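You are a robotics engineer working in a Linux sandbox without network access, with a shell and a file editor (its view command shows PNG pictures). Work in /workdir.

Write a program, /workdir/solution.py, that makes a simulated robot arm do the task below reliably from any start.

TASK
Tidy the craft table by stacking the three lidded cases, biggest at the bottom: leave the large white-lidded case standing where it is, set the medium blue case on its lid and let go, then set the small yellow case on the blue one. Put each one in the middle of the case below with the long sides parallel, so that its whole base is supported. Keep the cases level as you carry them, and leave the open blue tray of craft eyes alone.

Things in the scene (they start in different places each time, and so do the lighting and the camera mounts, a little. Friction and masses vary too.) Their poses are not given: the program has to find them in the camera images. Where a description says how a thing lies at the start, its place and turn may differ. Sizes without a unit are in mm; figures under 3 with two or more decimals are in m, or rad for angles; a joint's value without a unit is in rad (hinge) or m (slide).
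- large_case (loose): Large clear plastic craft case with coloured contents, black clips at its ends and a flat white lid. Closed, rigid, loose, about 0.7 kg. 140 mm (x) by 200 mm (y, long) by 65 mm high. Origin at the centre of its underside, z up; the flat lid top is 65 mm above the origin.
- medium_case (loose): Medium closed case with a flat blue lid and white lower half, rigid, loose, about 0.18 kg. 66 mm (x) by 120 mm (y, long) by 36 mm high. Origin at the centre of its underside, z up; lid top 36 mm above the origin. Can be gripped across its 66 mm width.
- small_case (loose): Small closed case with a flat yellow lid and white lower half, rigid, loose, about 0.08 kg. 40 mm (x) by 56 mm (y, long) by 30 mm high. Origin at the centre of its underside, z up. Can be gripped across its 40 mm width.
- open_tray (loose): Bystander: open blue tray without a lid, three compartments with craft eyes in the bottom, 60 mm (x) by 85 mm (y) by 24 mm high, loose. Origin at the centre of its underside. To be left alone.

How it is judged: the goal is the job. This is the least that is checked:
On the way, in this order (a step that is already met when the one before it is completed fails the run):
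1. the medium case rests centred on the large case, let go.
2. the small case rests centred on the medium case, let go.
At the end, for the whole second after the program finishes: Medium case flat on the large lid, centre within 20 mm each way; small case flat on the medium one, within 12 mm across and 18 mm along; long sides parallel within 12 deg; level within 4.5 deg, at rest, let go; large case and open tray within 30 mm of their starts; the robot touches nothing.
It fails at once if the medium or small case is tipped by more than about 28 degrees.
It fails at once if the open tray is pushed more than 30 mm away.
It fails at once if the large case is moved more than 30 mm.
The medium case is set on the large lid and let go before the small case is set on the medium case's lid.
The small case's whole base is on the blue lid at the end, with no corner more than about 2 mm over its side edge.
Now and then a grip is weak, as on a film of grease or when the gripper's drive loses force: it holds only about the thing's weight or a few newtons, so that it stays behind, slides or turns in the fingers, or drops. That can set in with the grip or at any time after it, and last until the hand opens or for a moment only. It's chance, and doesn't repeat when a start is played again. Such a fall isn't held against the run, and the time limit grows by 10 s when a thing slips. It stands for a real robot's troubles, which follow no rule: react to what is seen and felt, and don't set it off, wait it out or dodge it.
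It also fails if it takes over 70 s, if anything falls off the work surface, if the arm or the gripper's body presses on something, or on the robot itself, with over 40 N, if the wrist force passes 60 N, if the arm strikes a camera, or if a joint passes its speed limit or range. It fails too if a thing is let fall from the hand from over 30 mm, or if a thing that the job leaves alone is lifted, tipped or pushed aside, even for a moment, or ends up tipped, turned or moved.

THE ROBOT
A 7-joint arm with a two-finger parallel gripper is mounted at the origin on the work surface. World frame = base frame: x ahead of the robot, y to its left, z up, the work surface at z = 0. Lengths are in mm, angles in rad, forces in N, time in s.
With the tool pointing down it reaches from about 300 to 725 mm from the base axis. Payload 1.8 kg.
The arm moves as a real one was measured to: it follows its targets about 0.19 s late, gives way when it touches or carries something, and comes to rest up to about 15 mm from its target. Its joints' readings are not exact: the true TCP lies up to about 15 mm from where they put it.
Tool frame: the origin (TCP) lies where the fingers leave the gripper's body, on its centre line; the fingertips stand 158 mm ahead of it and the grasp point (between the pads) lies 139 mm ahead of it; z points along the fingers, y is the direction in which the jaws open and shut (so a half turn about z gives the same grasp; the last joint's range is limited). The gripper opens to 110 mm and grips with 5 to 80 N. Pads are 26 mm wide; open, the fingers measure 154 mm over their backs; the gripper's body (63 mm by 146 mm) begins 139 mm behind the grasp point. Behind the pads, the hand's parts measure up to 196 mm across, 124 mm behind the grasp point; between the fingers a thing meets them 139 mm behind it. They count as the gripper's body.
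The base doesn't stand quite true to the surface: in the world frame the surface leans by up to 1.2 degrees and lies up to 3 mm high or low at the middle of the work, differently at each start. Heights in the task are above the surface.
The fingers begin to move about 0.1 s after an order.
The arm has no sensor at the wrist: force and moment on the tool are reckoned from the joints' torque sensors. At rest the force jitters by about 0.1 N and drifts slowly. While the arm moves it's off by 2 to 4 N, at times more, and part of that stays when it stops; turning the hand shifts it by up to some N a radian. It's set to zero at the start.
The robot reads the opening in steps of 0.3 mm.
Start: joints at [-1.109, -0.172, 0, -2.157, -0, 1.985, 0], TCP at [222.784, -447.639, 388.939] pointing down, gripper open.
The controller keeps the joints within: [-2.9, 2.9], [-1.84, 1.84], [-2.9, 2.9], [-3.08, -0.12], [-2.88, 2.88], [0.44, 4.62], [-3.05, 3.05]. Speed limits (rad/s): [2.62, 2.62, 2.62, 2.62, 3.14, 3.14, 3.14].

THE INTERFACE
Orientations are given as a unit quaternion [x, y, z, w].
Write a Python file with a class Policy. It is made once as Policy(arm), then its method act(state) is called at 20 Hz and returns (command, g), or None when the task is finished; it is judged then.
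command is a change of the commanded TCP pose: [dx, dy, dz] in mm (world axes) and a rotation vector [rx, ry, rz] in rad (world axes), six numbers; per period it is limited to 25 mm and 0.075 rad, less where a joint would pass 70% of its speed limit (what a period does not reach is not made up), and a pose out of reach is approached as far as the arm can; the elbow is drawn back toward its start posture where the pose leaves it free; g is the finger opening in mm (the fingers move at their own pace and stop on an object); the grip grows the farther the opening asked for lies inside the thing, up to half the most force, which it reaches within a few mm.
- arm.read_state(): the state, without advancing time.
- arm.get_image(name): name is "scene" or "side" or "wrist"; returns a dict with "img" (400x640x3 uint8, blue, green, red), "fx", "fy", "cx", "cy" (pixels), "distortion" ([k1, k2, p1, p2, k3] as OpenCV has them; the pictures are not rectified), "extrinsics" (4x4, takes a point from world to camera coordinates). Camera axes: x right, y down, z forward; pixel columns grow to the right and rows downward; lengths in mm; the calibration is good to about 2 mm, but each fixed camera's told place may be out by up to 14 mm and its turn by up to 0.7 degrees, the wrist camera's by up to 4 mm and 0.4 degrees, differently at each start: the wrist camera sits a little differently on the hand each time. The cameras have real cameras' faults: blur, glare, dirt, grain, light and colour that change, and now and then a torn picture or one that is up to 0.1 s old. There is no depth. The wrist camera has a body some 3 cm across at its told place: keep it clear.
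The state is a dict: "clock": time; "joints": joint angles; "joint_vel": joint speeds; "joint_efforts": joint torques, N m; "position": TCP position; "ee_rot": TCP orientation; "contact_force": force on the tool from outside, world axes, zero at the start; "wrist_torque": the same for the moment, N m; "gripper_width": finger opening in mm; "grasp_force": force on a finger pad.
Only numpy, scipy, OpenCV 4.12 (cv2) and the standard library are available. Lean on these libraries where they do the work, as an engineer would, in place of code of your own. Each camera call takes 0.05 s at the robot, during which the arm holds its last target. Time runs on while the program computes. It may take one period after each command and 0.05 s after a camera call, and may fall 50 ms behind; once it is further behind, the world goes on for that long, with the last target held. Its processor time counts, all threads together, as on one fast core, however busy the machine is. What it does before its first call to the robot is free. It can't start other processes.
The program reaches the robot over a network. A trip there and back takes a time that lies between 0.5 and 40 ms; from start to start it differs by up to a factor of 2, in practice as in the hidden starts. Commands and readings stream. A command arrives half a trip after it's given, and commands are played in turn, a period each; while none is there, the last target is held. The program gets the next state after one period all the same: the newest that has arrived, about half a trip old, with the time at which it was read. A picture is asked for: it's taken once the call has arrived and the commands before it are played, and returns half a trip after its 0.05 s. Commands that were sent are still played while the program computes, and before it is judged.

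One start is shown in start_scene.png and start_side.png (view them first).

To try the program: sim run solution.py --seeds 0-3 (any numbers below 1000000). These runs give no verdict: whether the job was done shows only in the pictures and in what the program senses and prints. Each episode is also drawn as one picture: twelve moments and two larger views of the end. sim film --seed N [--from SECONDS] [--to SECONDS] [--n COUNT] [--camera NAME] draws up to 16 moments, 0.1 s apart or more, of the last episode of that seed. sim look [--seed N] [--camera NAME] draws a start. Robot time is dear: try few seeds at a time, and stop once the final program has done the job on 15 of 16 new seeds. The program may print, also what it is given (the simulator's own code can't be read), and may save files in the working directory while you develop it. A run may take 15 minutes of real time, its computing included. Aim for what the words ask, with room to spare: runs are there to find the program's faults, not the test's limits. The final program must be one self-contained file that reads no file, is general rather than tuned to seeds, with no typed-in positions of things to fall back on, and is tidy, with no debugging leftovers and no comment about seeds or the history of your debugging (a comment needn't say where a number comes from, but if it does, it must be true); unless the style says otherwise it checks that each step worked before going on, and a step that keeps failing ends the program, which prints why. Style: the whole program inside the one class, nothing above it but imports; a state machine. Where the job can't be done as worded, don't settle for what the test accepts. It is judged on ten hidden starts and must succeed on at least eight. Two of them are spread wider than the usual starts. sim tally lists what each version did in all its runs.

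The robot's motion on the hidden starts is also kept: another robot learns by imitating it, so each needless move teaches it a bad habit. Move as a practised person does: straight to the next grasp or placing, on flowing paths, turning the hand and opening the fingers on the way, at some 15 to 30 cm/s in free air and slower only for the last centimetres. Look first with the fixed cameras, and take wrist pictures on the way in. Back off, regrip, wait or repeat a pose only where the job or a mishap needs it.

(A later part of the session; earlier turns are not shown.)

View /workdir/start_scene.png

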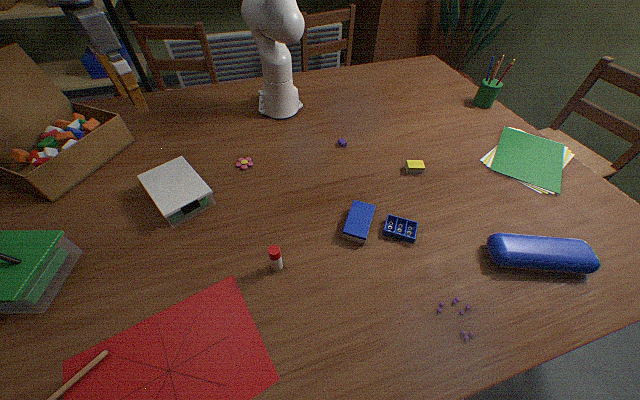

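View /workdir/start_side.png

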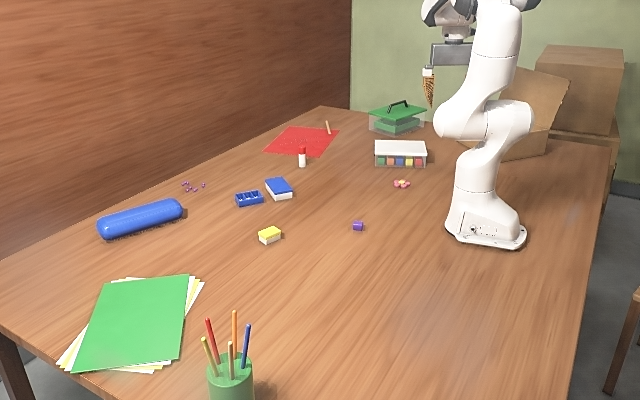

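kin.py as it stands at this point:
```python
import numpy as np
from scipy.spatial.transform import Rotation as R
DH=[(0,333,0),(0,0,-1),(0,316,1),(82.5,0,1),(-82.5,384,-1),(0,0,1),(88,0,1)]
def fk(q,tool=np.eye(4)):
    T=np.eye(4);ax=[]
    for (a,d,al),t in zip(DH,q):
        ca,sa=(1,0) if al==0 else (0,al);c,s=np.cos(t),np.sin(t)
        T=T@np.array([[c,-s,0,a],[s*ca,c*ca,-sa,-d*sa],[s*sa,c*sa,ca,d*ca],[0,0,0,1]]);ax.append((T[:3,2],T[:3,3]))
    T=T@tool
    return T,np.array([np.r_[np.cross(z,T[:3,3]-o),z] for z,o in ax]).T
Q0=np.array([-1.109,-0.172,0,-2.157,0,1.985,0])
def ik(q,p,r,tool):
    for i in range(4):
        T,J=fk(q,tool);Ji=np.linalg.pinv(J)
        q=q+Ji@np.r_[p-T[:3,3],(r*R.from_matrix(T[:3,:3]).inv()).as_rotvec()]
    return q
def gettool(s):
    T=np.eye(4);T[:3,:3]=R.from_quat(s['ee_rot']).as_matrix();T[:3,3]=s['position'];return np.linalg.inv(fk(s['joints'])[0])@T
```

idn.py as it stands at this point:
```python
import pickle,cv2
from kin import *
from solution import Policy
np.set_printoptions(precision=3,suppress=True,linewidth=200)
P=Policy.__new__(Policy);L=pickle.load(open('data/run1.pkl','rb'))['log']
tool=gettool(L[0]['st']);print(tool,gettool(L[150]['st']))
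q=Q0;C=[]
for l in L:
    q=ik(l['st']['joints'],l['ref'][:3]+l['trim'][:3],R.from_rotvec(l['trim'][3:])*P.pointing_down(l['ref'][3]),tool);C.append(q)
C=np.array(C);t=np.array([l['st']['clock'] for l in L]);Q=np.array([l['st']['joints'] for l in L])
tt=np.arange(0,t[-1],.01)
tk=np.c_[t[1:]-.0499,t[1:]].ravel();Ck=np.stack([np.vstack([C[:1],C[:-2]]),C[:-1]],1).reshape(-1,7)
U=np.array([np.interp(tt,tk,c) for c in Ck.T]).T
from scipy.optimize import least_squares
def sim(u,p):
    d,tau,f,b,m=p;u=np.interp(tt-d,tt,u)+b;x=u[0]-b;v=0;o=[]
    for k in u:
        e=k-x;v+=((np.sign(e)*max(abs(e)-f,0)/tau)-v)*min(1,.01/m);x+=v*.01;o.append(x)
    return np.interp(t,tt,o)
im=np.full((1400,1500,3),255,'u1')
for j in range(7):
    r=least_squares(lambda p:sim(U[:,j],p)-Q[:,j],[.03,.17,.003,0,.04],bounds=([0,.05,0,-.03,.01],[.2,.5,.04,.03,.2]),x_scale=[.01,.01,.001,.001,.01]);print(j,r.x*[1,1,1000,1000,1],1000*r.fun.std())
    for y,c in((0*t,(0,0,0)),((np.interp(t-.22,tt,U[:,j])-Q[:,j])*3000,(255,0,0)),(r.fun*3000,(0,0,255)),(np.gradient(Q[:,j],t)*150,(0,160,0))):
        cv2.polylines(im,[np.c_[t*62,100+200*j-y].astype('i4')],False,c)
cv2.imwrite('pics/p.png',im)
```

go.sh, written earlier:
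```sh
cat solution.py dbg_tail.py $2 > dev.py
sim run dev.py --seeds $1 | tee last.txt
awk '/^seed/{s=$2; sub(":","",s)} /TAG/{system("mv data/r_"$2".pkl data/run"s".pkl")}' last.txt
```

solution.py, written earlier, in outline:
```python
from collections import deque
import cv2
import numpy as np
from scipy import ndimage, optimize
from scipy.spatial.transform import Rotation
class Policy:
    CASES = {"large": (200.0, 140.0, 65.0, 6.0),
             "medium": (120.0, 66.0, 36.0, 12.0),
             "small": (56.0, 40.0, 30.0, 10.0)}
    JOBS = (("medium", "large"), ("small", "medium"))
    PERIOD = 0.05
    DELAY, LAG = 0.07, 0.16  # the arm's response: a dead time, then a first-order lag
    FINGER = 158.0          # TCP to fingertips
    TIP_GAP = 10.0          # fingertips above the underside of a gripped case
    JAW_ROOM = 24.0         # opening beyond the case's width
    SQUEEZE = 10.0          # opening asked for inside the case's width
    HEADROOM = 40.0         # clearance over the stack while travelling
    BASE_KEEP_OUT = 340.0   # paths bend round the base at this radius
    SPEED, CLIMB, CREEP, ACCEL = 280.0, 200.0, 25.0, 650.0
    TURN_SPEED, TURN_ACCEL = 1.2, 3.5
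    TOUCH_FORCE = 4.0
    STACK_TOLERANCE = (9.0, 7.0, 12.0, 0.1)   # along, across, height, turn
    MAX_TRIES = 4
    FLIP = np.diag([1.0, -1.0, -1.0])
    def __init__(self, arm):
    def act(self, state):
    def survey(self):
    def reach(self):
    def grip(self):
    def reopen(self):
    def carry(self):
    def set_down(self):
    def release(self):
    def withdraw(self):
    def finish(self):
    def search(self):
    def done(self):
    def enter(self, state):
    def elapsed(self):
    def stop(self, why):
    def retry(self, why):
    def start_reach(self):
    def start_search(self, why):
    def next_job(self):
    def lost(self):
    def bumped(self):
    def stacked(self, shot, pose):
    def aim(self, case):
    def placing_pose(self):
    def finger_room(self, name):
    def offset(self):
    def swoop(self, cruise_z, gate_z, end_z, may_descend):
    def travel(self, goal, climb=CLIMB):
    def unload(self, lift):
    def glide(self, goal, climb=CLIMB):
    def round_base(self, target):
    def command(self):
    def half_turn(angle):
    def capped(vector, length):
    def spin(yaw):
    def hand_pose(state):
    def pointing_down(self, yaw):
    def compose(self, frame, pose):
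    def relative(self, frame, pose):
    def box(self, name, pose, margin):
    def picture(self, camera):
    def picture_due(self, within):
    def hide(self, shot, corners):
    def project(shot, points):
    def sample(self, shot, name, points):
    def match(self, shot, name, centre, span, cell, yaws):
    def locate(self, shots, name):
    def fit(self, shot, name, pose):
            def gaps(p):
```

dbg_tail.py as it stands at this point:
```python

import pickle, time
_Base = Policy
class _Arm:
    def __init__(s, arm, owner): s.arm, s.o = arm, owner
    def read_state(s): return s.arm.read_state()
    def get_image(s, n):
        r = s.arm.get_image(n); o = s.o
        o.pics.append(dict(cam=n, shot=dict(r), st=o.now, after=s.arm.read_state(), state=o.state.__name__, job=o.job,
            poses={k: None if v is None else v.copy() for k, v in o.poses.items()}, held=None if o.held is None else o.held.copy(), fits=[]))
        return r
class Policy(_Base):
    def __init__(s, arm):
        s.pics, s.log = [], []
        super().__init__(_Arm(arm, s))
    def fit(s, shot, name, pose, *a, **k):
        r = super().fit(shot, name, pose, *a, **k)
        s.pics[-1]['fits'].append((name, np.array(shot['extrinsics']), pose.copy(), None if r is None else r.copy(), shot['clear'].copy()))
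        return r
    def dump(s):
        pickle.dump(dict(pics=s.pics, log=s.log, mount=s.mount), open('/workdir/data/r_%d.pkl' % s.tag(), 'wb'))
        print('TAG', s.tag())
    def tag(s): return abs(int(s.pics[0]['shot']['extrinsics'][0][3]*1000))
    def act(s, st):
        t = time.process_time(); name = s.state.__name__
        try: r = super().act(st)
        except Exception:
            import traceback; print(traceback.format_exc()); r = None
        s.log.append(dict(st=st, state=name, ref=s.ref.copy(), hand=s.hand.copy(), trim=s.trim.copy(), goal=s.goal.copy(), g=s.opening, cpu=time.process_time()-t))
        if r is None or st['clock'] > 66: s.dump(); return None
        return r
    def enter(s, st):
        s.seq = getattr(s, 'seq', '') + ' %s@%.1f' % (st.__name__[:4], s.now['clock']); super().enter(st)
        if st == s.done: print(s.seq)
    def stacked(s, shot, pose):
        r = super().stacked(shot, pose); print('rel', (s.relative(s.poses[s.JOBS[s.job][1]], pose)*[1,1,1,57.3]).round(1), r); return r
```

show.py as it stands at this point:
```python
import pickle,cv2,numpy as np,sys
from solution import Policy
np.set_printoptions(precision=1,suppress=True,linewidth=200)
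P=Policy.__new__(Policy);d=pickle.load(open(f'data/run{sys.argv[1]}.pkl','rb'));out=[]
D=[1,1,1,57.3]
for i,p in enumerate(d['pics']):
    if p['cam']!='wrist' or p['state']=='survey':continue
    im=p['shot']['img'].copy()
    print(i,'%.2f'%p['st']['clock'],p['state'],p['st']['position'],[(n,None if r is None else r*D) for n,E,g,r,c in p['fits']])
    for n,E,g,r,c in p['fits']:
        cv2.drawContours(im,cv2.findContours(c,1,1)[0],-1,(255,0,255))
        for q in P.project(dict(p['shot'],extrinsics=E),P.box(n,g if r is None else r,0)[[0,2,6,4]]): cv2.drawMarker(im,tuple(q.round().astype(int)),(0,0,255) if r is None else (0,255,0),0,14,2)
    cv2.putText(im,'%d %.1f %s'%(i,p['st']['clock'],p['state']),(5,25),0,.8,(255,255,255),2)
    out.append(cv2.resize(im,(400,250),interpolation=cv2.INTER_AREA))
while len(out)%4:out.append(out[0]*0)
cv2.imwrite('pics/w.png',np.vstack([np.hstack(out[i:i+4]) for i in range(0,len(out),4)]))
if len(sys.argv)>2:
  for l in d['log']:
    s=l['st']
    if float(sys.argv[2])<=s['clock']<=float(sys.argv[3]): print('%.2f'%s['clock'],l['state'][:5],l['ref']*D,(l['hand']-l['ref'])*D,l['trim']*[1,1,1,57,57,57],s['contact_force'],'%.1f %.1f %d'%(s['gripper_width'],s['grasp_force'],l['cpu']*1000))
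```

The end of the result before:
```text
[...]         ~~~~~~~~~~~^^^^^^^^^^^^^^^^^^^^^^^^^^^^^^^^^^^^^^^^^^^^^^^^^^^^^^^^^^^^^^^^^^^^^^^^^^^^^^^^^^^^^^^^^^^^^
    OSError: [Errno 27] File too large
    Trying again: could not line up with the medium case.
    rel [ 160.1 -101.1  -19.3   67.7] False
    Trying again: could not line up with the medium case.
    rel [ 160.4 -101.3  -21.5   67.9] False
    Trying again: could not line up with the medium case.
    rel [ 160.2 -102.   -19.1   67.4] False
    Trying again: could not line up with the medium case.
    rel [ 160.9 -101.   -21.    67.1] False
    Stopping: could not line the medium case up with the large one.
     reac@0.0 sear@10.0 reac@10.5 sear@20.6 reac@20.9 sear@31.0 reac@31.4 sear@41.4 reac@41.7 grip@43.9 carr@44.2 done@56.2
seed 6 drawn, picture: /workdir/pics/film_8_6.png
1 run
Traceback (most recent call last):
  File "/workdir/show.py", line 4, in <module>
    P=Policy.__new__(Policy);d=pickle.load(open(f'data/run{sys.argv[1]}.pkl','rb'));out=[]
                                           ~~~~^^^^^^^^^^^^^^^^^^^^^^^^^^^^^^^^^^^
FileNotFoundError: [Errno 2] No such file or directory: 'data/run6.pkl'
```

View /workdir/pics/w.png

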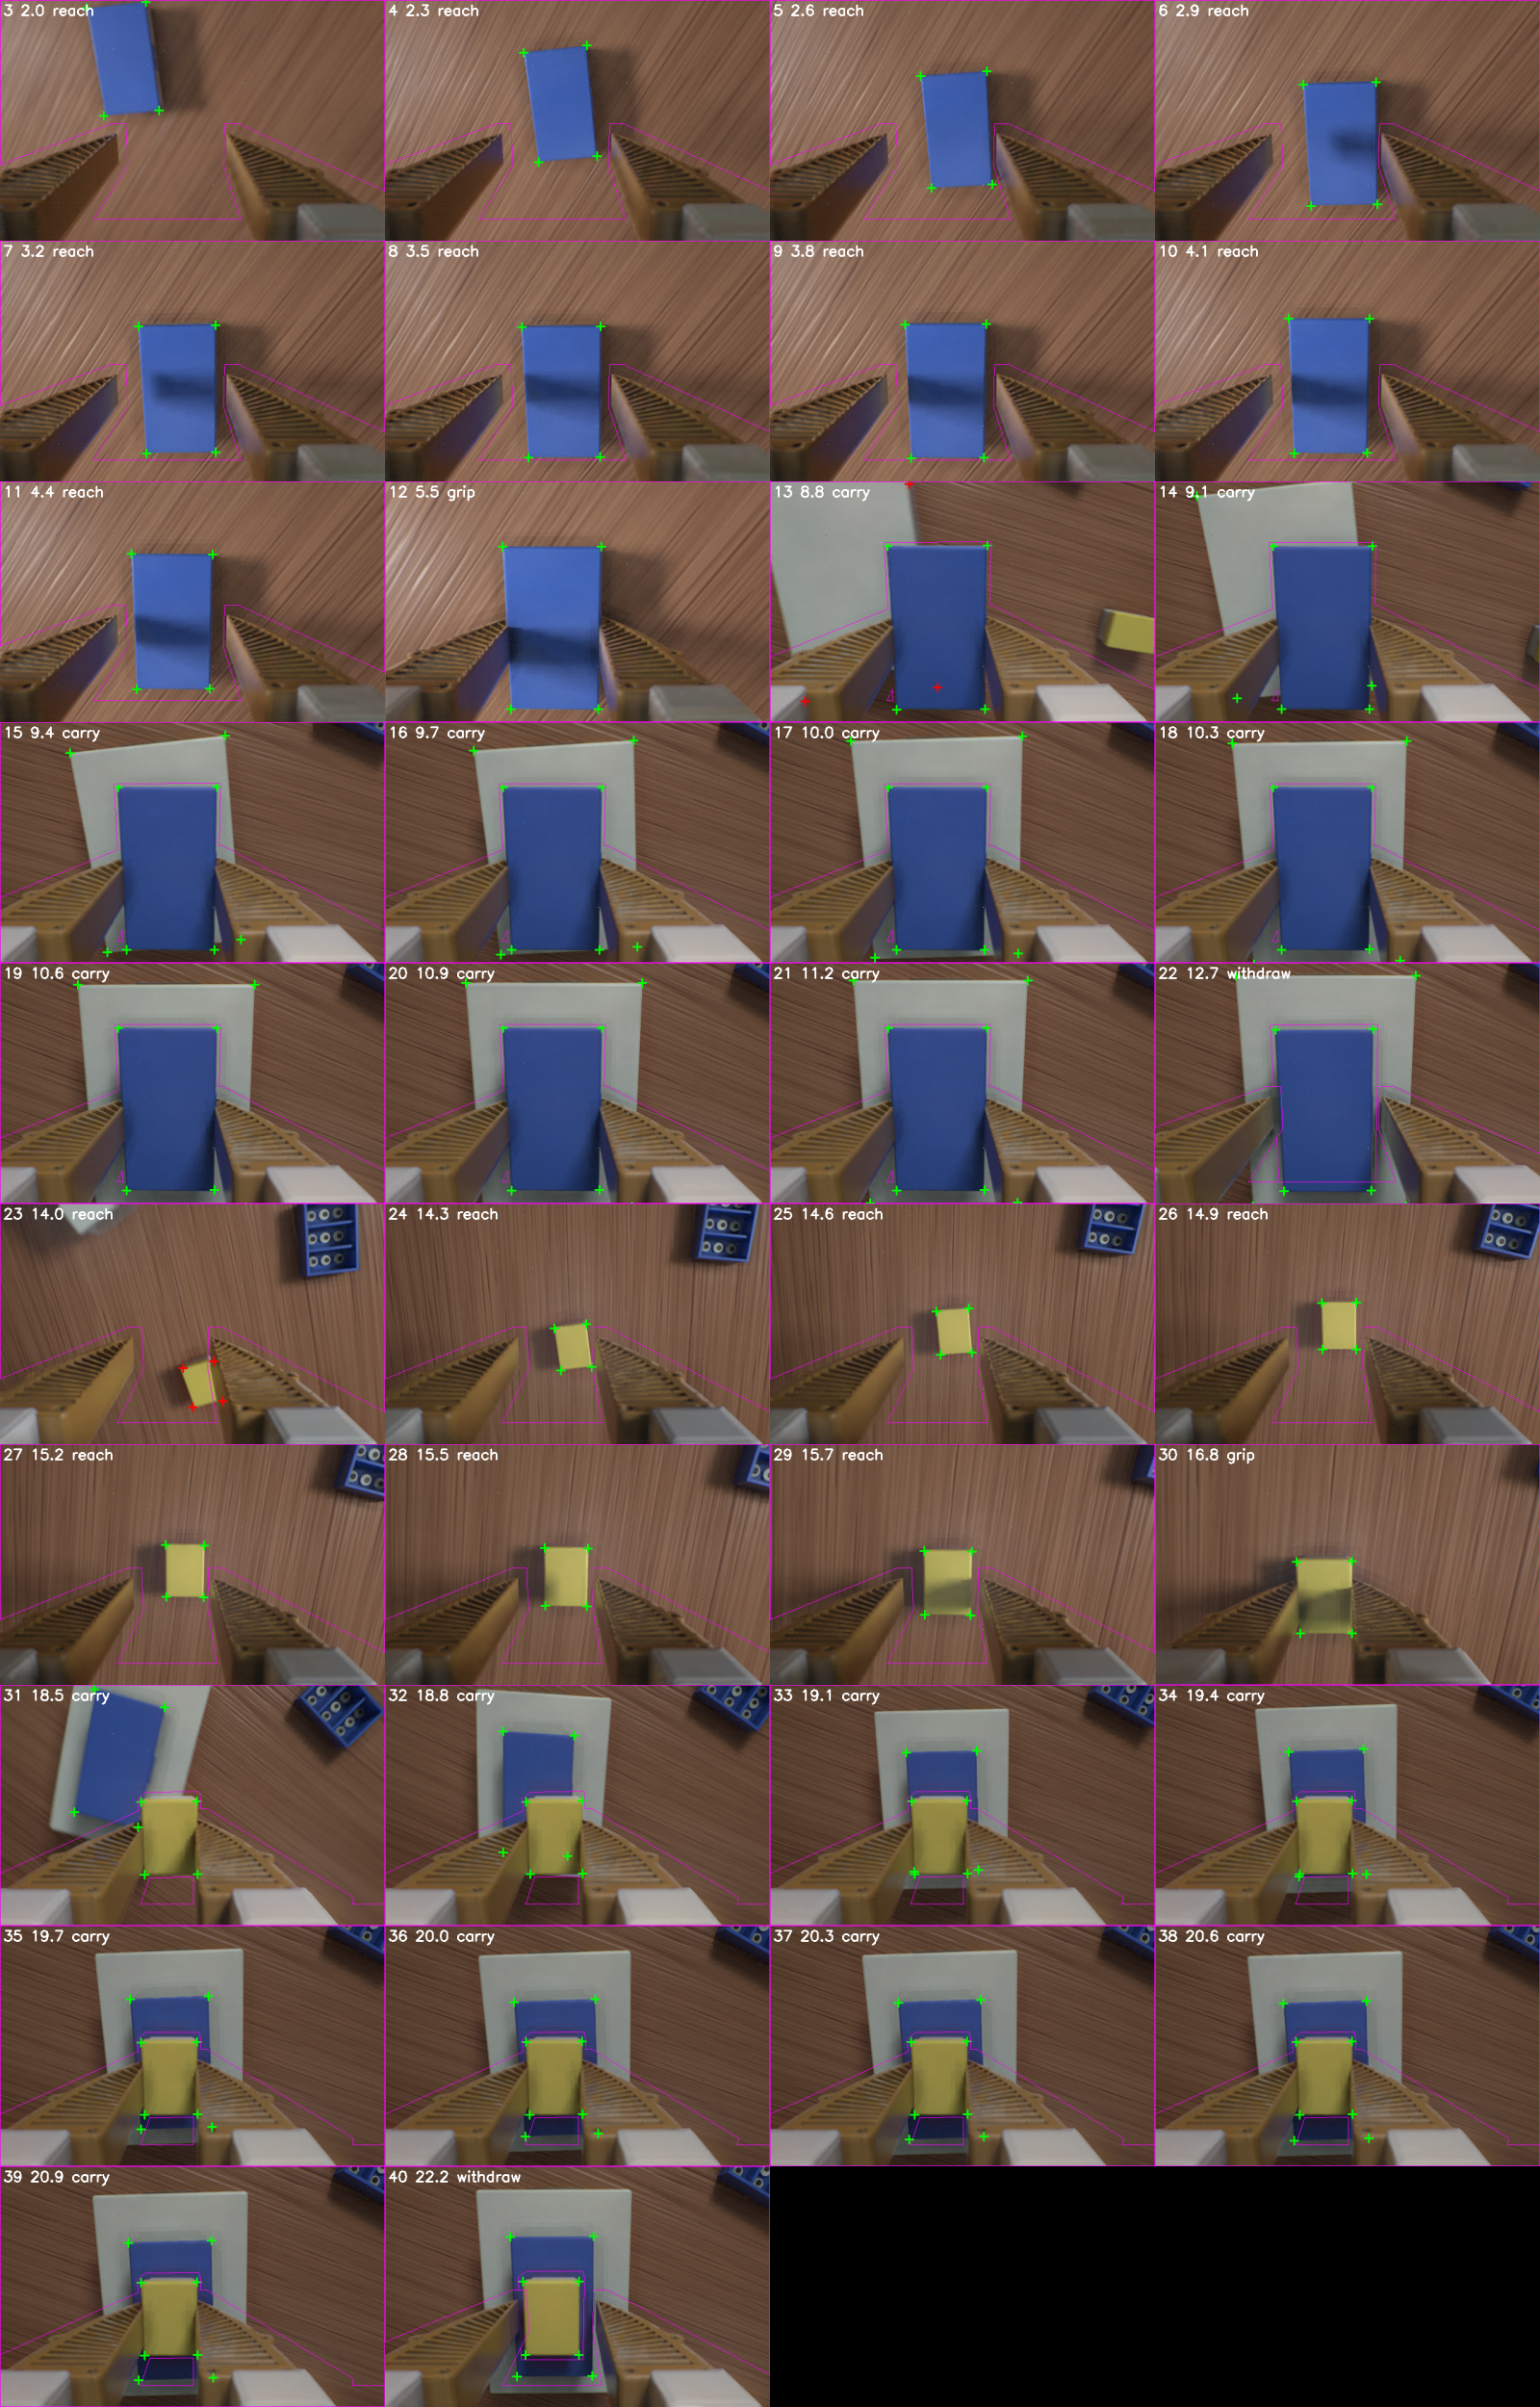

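```bash
cd /workdir; rm data/r_*; python3 - <<'E'
s=open('dbg_tail.py').read()
s=s.replace("    def dump(s):\n","""    TMAX = 40
    def dump(s):
        for p in s.pics:
            p['shot']['img'] = cv2.imencode('.png', p['shot']['img'])[1] if len(s.pics) < 60 else cv2.imencode('.jpg', p['shot']['img'])[1]
            p['fits'] = [f[:4] + (cv2.imencode('.png', f[4])[1],) for f in p['fits']]
""").replace("> 66","> s.TMAX")
open('dbg_tail.py','w').write(s)
s=open('show.py').read()
s=s.replace("im=p['shot']['img'].copy()","im=cv2.imdecode(p['shot']['img'],1)").replace("findContours(c,","findContours(cv2.imdecode(c,0),").replace("(400,250)","(320,200)").replace("%4:","%5:").replace("i+4","i+5").replace(",4)]",",5)]")
open('show.py','w').write(s)
E
echo "    TMAX = 8" > short.py; bash go.sh 6 short.py; python3 show.py 6 2.5 6.5
```

```text
seed 6: ran (9.45 s, 0.7 s of it while the program computed)
  peaks (forces smoothed over 0.04 s; joint_speed as a share of its limit): {'wrist_N': 4.34, 'joint_speed': 0.25}
  printed:
    TAG 222619
seed 6 drawn, picture: /workdir/pics/film_9_6.png
1 run
3 2.92 reach [535.  -88.8 295.1] [('medium', array([591.7, -52.3,  45.8,   7.4]))]
4 3.32 reach [567.9 -68.  274.1] [('medium', array([591.9, -52. ,  45.4,   7.4]))]
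5 3.71 reach [590.1 -41.9 264. ] [('medium', array([590.9, -51.8,  42.1,   6.8]))]
6 4.11 reach [594.2 -68.5 226.5] [('medium', array([591.2, -51.5,  43.8,   7.7]))]
7 4.51 reach [592.4 -38.  257.8] [('medium', array([590.6, -51.4,  40.8,   6.5]))]
8 4.90 reach [587.9 -75.6 228.2] [('medium', array([592.2, -51.6,  46.9,   7.9]))]
9 5.29 reach [592.4 -41.8 264.5] [('medium', array([590.7, -51.9,  40.4,   6.4]))]
10 5.68 reach [584.8 -75.5 226.8] [('medium', array([592.3, -51.7,  47.6,   7.7]))]
11 6.08 reach [595.6 -43.  251.9] [('medium', array([590.4, -51.5,  39.8,   6.3]))]
12 6.48 reach [582.1 -77.3 233.2] [('medium', array([592.4, -51.8,  47.8,   7.9]))]
13 6.88 reach [594.8 -44.2 263.4] [('medium', array([590.5, -51.8,  40.1,   6.7]))]
14 7.27 reach [579.5 -75.5 236.2] [('medium', array([592.3, -51.7,  47.9,   7.9]))]
15 7.66 reach [593.7 -42.1 251.4] [('medium', array([590.3, -51.5,  40.3,   6.7]))]
2.52 reach [ 514.5 -123.1  305.7   -0. ] [-62.2 -61.4  24.9  -0.7] [ 0.  0.  0. -0. -0.  0.] [-5.1 -3.   0.1] 90.0 0.0 0
2.57 reach [ 523.9 -112.7  301.5   -0. ] [-63.  -62.3  26.2  -0.6] [ 0.  0.  0. -0. -0.  0.] [-5.2 -2.8  0.5] 90.0 0.0 0
2.62 reach [ 533.3 -102.3  297.3   -0. ] [-62.3 -61.4  27.3  -0.5] [ 0.  0.  0. -0. -0.  0.] [-6.2 -2.5  0.7] 90.0 0.0 1
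2.67 reach [541.9 -92.6 293.1  -0. ] [-59.7 -58.2  27.9  -0.2] [ 0.  0.  0. -0. -0.  0.] [-4.2 -1.1  1. ] 90.0 0.0 0
2.72 reach [549.8 -83.8 289.   -0. ] [-55.8 -53.4  27.9   0.2] [ 0.  0.  0. -0. -0.  0.] [-5.4 -1.6  2.4] 90.0 0.0 0
2.77 reach [557.  -75.9 285.1  -0. ] [-51.2 -47.5  27.    0.5] [ 0.  0.  0. -0. -0.  0.] [-5.1 -1.7  0.6] 90.0 0.0 1
2.82 reach [563.4 -68.7 281.5  -0. ] [-46.7 -41.4  25.3   0.7] [ 0.  0.  0. -0. -0.  0.] [-4.6 -1.1  0.7] 90.0 0.0 0
2.87 reach [569.1 -62.4 278.2  -0. ] [-42.5 -36.   22.8   0.7] [ 0.  0.  0. -0. -0.  0.] [-3.2 -0.3  1. ] 90.0 0.0 1
2.92 reach [575.2 -57.6 276.    0.5] [-40.2 -31.1  19.    0.2] [ 0.  0.  0. -0. -0.  0.] [-3.5  0.2  1.5] 90.0 0.0 56
3.12 reach [581.1 -54.5 273.8   1.5] [-23.5 -15.8   2.7  -1.5] [ 0.  0.  0. -0. -0.  0.] [-3.7 -0.3  0.4] 90.0 0.0 1
3.17 reach [586.  -52.7 271.5   3. ] [-25.7 -16.7   2.7  -3.1] [ 0.  0.  0. -0. -0.  0.] [-4.  -0.7  0.6] 90.0 0.0 0
3.22 reach [589.6 -51.7 269.3   4.7] [-27.3 -17.7   3.6  -4.9] [ 0.  0.  0. -0. -0.  0.] [-4.4 -0.8  0.7] 89.5 0.0 0
3.27 reach [591.7 -51.4 267.4   5.9] [-27.1 -18.1   5.4  -5.9] [ 0.  0.  0. -0. -0.  0.] [-5.2 -2.3 -0.5] 86.5 0.0 1
3.32 reach [592.2 -51.5 265.6   6.6] [-24.3 -16.5   8.5  -6.1] [ 0.  0.  0. -0. -0.  0.] [-4.9 -3.2 -1. ] 85.4 0.0 18
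3.46 reach [592.1 -51.7 262.2   6.9] [-10.7  -2.2  16.4  -3.8] [ 0.5 -0.2 -1.1  0.   0.1  0.1] [-4.1 -2.1  0.7] 84.9 0.0 0
3.51 reach [592.  -51.9 257.2   7.1] [-6.4  4.2 21.4 -3.1] [ 0.6 -1.1 -2.4  0.1  0.2  0.2] [-3.5 -1.   1. ] 84.9 0.0 0
3.56 reach [591.9 -51.9 250.5   7.2] [-3.2  9.5 27.  -2.5] [ 0.5 -2.8 -3.7  0.1  0.4  0.2] [-3.4 -1.6  0.9] 84.9 0.0 0
3.61 reach [591.9 -52.  244.8   7.3] [-1.2 13.  30.5 -1.9] [ 0.3 -4.9 -5.   0.1  0.5  0.3] [-3.7 -0.6  2.3] 84.9 0.0 1
3.66 reach [591.9 -52.  240.7   7.4] [-0.9 13.4 30.  -1.3] [ 0.1 -7.  -6.   0.1  0.5  0.2] [-3.8  0.6  2.5] 85.1 0.0 1
3.71 reach [591.5 -51.9 238.2   7.2] [-1.5 10.1 25.8 -0.7] [ 0.2 -8.6 -6.7  0.1  0.5  0.2] [-4.5  1.9  1.8] 85.1 0.0 19
3.86 reach [591.4 -51.9 236.9   7.1] [ -2.9 -12.4   2.8  -0.6] [ 0.6 -6.8 -5.4  0.   0.3  0.3] [-5.1 -1.3 -0.9] 85.1 0.0 0
3.91 reach [591.2 -51.9 237.3   7. ] [ -2.9 -19.1  -4.5  -0.7] [ 1.1 -4.5 -3.3 -0.1  0.   0.4] [-4.6 -0.9 -1.2] 85.1 0.0 0
3.96 reach [591.2 -51.8 239.2   7. ] [ -2.8 -23.6 -11.9  -0.8] [ 1.5 -2.3 -1.1 -0.2 -0.3  0.5] [-4.8 -0.7 -1.9] 85.1 0.0 0
4.01 reach [591.1 -51.8 242.8   6.9] [ -1.7 -25.3 -18.6  -0.8] [ 1.4 -2.1 -1.  -0.1 -0.2  0.5] [-5.9 -2.5 -2.4] 85.4 0.0 0
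4.06 reach [591.1 -51.8 244.8   6.9] [  0.5 -23.1 -20.9  -0.6] [ 1.3  0.2  1.3 -0.3 -0.4  0.6] [-6.4 -4.  -1.9] 85.7 0.0 0
4.11 reach [591.1 -51.8 245.2   7. ] [  3.1 -16.7 -18.6  -0.1] [ 0.9  2.4  3.4 -0.4 -0.4  0.6] [-4.8 -3.8 -1.9] 85.7 0.0 20
4.26 reach [591.1 -51.8 243.9   7.1] [ 8.3 10.7  0.2  1.6] [-0.3  0.8  3.2 -0.4 -0.2  0.4] [-4.6 -0.6 -0.6] 85.7 0.0 1
4.31 reach [591.1 -51.7 243.7   7.1] [ 8.7 17.3  6.8  1.8] [-1.6 -1.4  2.2 -0.3  0.   0.1] [-4.7 -0.2 -0.2] 85.7 0.0 1
4.36 reach [591.1 -51.7 245.1   7.1] [ 8.5 21.6 10.7  1.9] [-2.9 -3.7  0.4 -0.3  0.3 -0.2] [-4.2 -0.1 -0. ] 85.7 0.0 1
4.41 reach [591.1 -51.7 247.4   7.1] [ 7.2 23.3 12.   1.7] [-4.  -5.9 -1.8 -0.2  0.5 -0.5] [-3.2  1.4  0.5] 85.7 0.0 1
4.46 reach [591.1 -51.7 248.1   7.1] [ 4.4 20.9 12.3  1.1] [-4.6 -8.2 -4.1 -0.2  0.7 -0.7] [-3.6  2.7  1.2] 85.7 0.0 1
4.51 reach [591.  -51.7 247.1   7.1] [ 1.4 13.6 10.7  0.4] [ -4.8 -10.2  -6.1  -0.1   0.7  -0.7] [-3.1  1.3  2. ] 85.7 0.0 19
4.65 reach [591.  -51.6 245.4   7. ] [ -9.  -16.6  -5.8  -1.9] [-3.5 -8.  -5.1  0.1  0.4 -0.5] [-5.6 -1.9  0.4] 85.7 0.0 1
4.70 reach [591.  -51.6 245.3   7. ] [-11.1 -24.7 -11.9  -2.2] [-1.8 -5.7 -3.1  0.2  0.1 -0.1] [-5.5 -2.5 -0.5] 85.7 0.0 0
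4.75 reach [590.9 -51.6 246.8   7. ] [-11.9 -30.1 -18.2  -2.4] [ 0.  -3.5 -0.8  0.2 -0.2  0.2] [-6.3 -2.6 -0.1] 85.7 0.0 0
4.80 reach [590.9 -51.6 250.    6.9] [-10.9 -32.2 -24.4  -2.1] [ 0.  -3.1 -0.7  0.2 -0.2  0.2] [-7.8 -4.  -1.2] 86.0 0.0 0
4.85 reach [590.9 -51.6 254.1   6.9] [ -7.5 -30.2 -28.9  -1.1] [ 0.  -2.8 -0.6  0.2 -0.2  0.2] [-6.4 -4.1 -2.4] 86.0 0.0 0
4.90 reach [591.  -51.6 256.7   7. ] [ -3.2 -24.1 -28.5  -0.3] [ 0.  -2.5 -0.6  0.2 -0.2  0.2] [-7.6 -3.8 -2.8] 86.0 0.0 18
5.04 reach [591.1 -51.5 257.6   7.1] [10.8  3.4 -9.1  1.8] [-1.6 -3.1 -0.3  0.1  0.1 -0.1] [-4.3 -0.1 -0.5] 86.0 0.0 0
5.09 reach [591.1 -51.5 256.9   7.1] [12.7 10.9 -1.2  2.1] [-3.5 -4.7 -0.9  0.1  0.4 -0.5] [-4.8 -0.  -0.2] 86.0 0.0 0
5.14 reach [591.1 -51.5 254.6   7.1] [13.2 15.9  7.   2.3] [-5.5 -7.  -2.1  0.1  0.7 -0.8] [-4.4 -0.4 -0.4] 86.0 0.0 1
5.19 reach [591.1 -51.5 251.3   7.2] [11.2 18.1 14.1  1.9] [-7.2 -9.2 -3.8  0.1  1.  -1.1] [-2.4  1.1  0.7] 86.0 0.0 0
5.24 reach [591.1 -51.5 246.7   7.2] [ 6.6 16.3 19.9  0.9] [ -8.2 -11.5  -5.6   0.2   1.1  -1.3] [-3.4  2.2  2. ] 86.0 0.0 0
5.29 reach [591.  -51.6 242.    7. ] [ 1.4  9.7 22.5  0.2] [ -8.5 -12.9  -7.1   0.2   1.1  -1.3] [-4.3  2.4  3.1] 86.0 0.0 18
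5.43 reach [591.  -51.6 239.    6.8] [-12.7 -19.4   7.2  -2.1] [ -6.5 -10.7  -6.4   0.3   0.7  -0.9] [-4.9 -0.8  1.5] 86.0 0.0 0
5.48 reach [590.9 -51.7 237.5   6.7] [-15.5 -27.4   1.2  -2.4] [-4.3 -8.4 -4.9  0.4  0.4 -0.6] [-4.9 -2.2  1.1] 86.0 0.0 0
5.53 reach [590.9 -51.7 237.7   6.7] [-16.9 -32.5  -5.2  -2.6] [-2.  -6.2 -2.7  0.4  0.1 -0.2] [-6.5 -2.6  1.1] 86.0 0.0 0
5.58 reach [590.9 -51.7 239.6   6.7] [-15.6 -34.  -11.7  -2.2] [ 0.2 -3.9 -0.5  0.5 -0.3  0.1] [-6.9 -5.2 -0.2] 86.0 0.0 0
5.63 reach [590.9 -51.7 243.    6.7] [-11.4 -31.1 -17.3  -1.2] [ 0.2 -3.5 -0.4  0.4 -0.3  0.1] [-5.  -5.2 -1.2] 86.0 0.0 0
5.68 reach [591.  -51.8 245.8   6.7] [ -6.2 -23.8 -19.   -0.5] [ 0.2 -3.2 -0.4  0.4 -0.2  0.1] [-4.9 -4.3 -2. ] 86.0 0.0 20
5.83 reach [591.1 -51.8 246.9   6.8] [10.3  5.8 -3.8  2. ] [-1.4 -4.  -0.5  0.4  0.  -0.2] [-4.7 -0.8  0.2] 86.0 0.0 0
5.88 reach [591.1 -51.8 246.4   6.8] [13.5 12.6  2.1  2.3] [-3.5 -5.9 -1.4  0.3  0.3 -0.6] [-3.3  0.4 -0.2] 86.0 0.0 0
5.93 reach [591.1 -51.8 247.3   6.8] [15.  16.6  5.3  2.5] [-5.7 -8.2 -2.8  0.3  0.7 -0.9] [-3.1 -0.5  0. ] 86.0 0.0 0
5.98 reach [591.2 -51.8 247.9   6.8] [13.9 18.   7.   2.1] [ -7.8 -10.4  -4.4   0.3   1.   -1.2] [-1.9  1.7  0.5] 85.7 0.0 0
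6.03 reach [591.2 -51.8 246.9   6.8] [ 9.8 15.7  7.9  1.1] [ -9.3 -12.7  -5.8   0.3   1.1  -1.4] [-2.4  4.6  1.4] 85.7 0.0 0
6.08 reach [591.  -51.8 244.2   6.7] [4.6 8.8 7.6 0.2] [-10.  -14.   -6.8   0.3   1.   -1.4] [-2.5  3.4  3.5] 85.7 0.0 18
6.23 reach [590.9 -51.7 243.2   6.6] [-13.  -22.5  -8.4  -2.5] [ -8.  -11.7  -5.    0.3   0.7  -1.1] [-4.4 -0.6 -0. ] 85.7 0.0 0
6.28 reach [590.8 -51.7 243.8   6.6] [-16.9 -30.2 -13.   -2.9] [-5.7 -9.5 -2.8  0.4  0.4 -0.7] [-5.1 -0.7  0.5] 85.7 0.0 0
6.33 reach [590.8 -51.7 246.    6.6] [-19.2 -34.8 -17.7  -3. ] [-3.5 -7.2 -0.5  0.4  0.  -0.4] [-5.4 -1.3 -0.2] 85.7 0.0 0
6.38 reach [590.7 -51.7 249.8   6.5] [-18.5 -36.  -22.3  -2.6] [-3.1 -6.5 -0.5  0.4  0.  -0.4] [-7.4 -2.3 -0.9] 86.0 0.0 0
6.43 reach [590.7 -51.7 255.1   6.5] [-14.4 -32.8 -26.   -1.6] [-2.8 -5.9 -0.4  0.4  0.  -0.3] [-8.  -4.9 -1.2] 86.0 0.0 1
6.48 reach [590.8 -51.6 258.7   6.6] [ -8.8 -25.7 -25.5  -0.8] [-2.5 -5.3 -0.4  0.3  0.  -0.3] [-7.1 -4.1 -2.5] 86.0 0.0 19
```

```bash
cd /workdir; cat > dyn.py <<'E'
from kin import *
MS=[4.97,.647,3.23,3.59,1.23,1.67,1.9]
CM=[(.004,.002,-.05),(-.003,-.029,.003),(.0275,.039,-.067),(-.053,.104,.027),(-.012,.041,-.038),(.06,-.014,-.01),(.005,0,.12)]
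IN=[.02,.015,.03,.025,.02,.004,.008]
TOOL=np.eye(4);TOOL[2,3]=190.5
def MJ(q):
    T=np.eye(4);Z=np.zeros((7,3));O=np.zeros((7,3));M=np.zeros((7,7))
    for i,((a,d,al),t) in enumerate(zip(DH,q)):
        a/=1e3;d/=1e3;ca,sa=(1,0) if al==0 else (0,al);c,s=np.cos(t),np.sin(t)
        T=T@np.array([[c,-s,0,a],[s*ca,c*ca,-sa,-d*sa],[s*sa,c*sa,ca,d*ca],[0,0,0,1]]);Z[i]=T[:3,2];O[i]=T[:3,3]
        V=np.cross(Z,T[:3,:3]@CM[i]+T[:3,3]-O);M+=MS[i]*V@V.T+IN[i]*Z@Z.T
    return M,np.c_[np.cross(Z,T[:3,2]*.107+T[:3,3]-O),Z].T
# delay, filter, kx, kr, dx, dr, kq, dq, armature, friction*7
P0=np.array([.04,.04,400,15,37,2,1,1,.3,.6,.6,.6,.6,.5,.5,.3])
def gains(p,M,J):
    K=J.swapaxes(-1,-2)@(np.repeat(p[2:4],3)[:,None]*J)+p[6]*np.diag([40,30,50,25,35,25,10])
    D=J.swapaxes(-1,-2)@(np.repeat(p[4:6],3)[:,None]*J)+p[7]*np.diag([4,6,5,5,3,2,1])
    return M+p[8]*np.diag([1,1,1,1,.4,.4,.4]),K,D
def step(p,M,K,D,q,v,u,dt=.01):
    A=M+dt*D;b=M@v+dt*K@(u-q);w=v
    for i in range(2): w=np.linalg.solve(A+np.diag(dt*p[9:]/(np.abs(w)+.002)),b)
    return q+dt*w,w
E
cat > idn.py <<'E'
import pickle,cv2
from dyn import *
from solution import Policy
from scipy.optimize import least_squares
np.set_printoptions(precision=3,suppress=True,linewidth=200)
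P=Policy.__new__(Policy);S=[]
for n in(1,6):
    L=pickle.load(open(f'data/run{n}.pkl','rb'))['log']
    C=np.array([ik(l['st']['joints'],l['ref'][:3]+l['trim'][:3],R.from_rotvec(l['trim'][3:])*P.pointing_down(l['ref'][3]),TOOL) for l in L])
    t=np.array([l['st']['clock'] for l in L]);Q=np.array([l['st']['joints'] for l in L])
    if n==6:
        class A:
            def read_state(s): return s.s
        a=A();a.s=L[0]['st'];p=Policy(a);C=[]
        for i,l in enumerate(L):
            a.s=dict(clock=t[min(i+1,len(t)-1)]-.05);p.now=l['st'];p.hand=l['hand'];p.velocity=(l['ref']-p.ref)*20;p.ref=l['ref'];p.command();C.append(ik(Q[i],*p.sent,TOOL))
        C=np.array(C);print(p.trim,l['trim'])
    tt=np.arange(0,t[-1],.01);tk=np.c_[t[1:]-.0489,t[1:]].ravel();Ck=np.stack([np.vstack([C[:1],C[:-2]]),C[:-1]],1).reshape(-1,7)
    U=np.array([np.interp(tt,tk,c) for c in Ck.T]).T;Qi=np.array([np.interp(tt,t,c) for c in Q.T]).T
    M,J=map(np.array,zip(*[MJ(q) for q in Qi]));Jt=np.array([fk(q,TOOL)[1] for q in Q]);S.append((t,Q,tt,U,M,J,Jt))
def res(x):
    p=P0*np.exp(x);r=[]
    for t,Q,tt,U,M,J,Jt in S:
        Mm,K,D=gains(p,M,J);Ud=np.array([np.interp(tt-p[0],tt,c) for c in U.T]).T;q=Q[0];u=q;v=q*0;o=[]
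        for i in range(len(tt)):
            o.append(q);u=u+(Ud[i]-u)*.01/(.01+p[1]);q,v=step(p,Mm[i],K[i],D[i],q,v,u)
        e=np.array([np.interp(t,tt,c) for c in np.array(o).T]).T-Q
        r.append(np.einsum('nij,nj->ni',Jt,e)*[1,1,1,200,200,200])
    res.r=r;return np.r_[np.vstack(r).ravel(),3*x]
r=least_squares(res,P0*0,diff_step=None,max_nfev=15);p=P0*np.exp(r.x);print(p,[x.std(0) for x in res.r]);np.save('p.npy',p)
E
time OMP_NUM_THREADS=1 python3 idn.py
```

```text
[-1.366 -5.421 -1.096  0.007  0.001 -0.007] [-1.366 -5.421 -1.096  0.007  0.001 -0.007]
[  0.052   0.054 388.612   8.669  33.002   1.112   0.89    0.953   0.048   0.762   1.192   0.534   0.865   0.812   0.521   0.311] [array([0.877, 1.015, 2.19 , 0.554, 0.54 , 0.535]), array([0.897, 1.576, 0.948, 0.437, 0.413, 0.841])]

real	0m16.369s
user	0m16.301s
sys	0m0.056s
```

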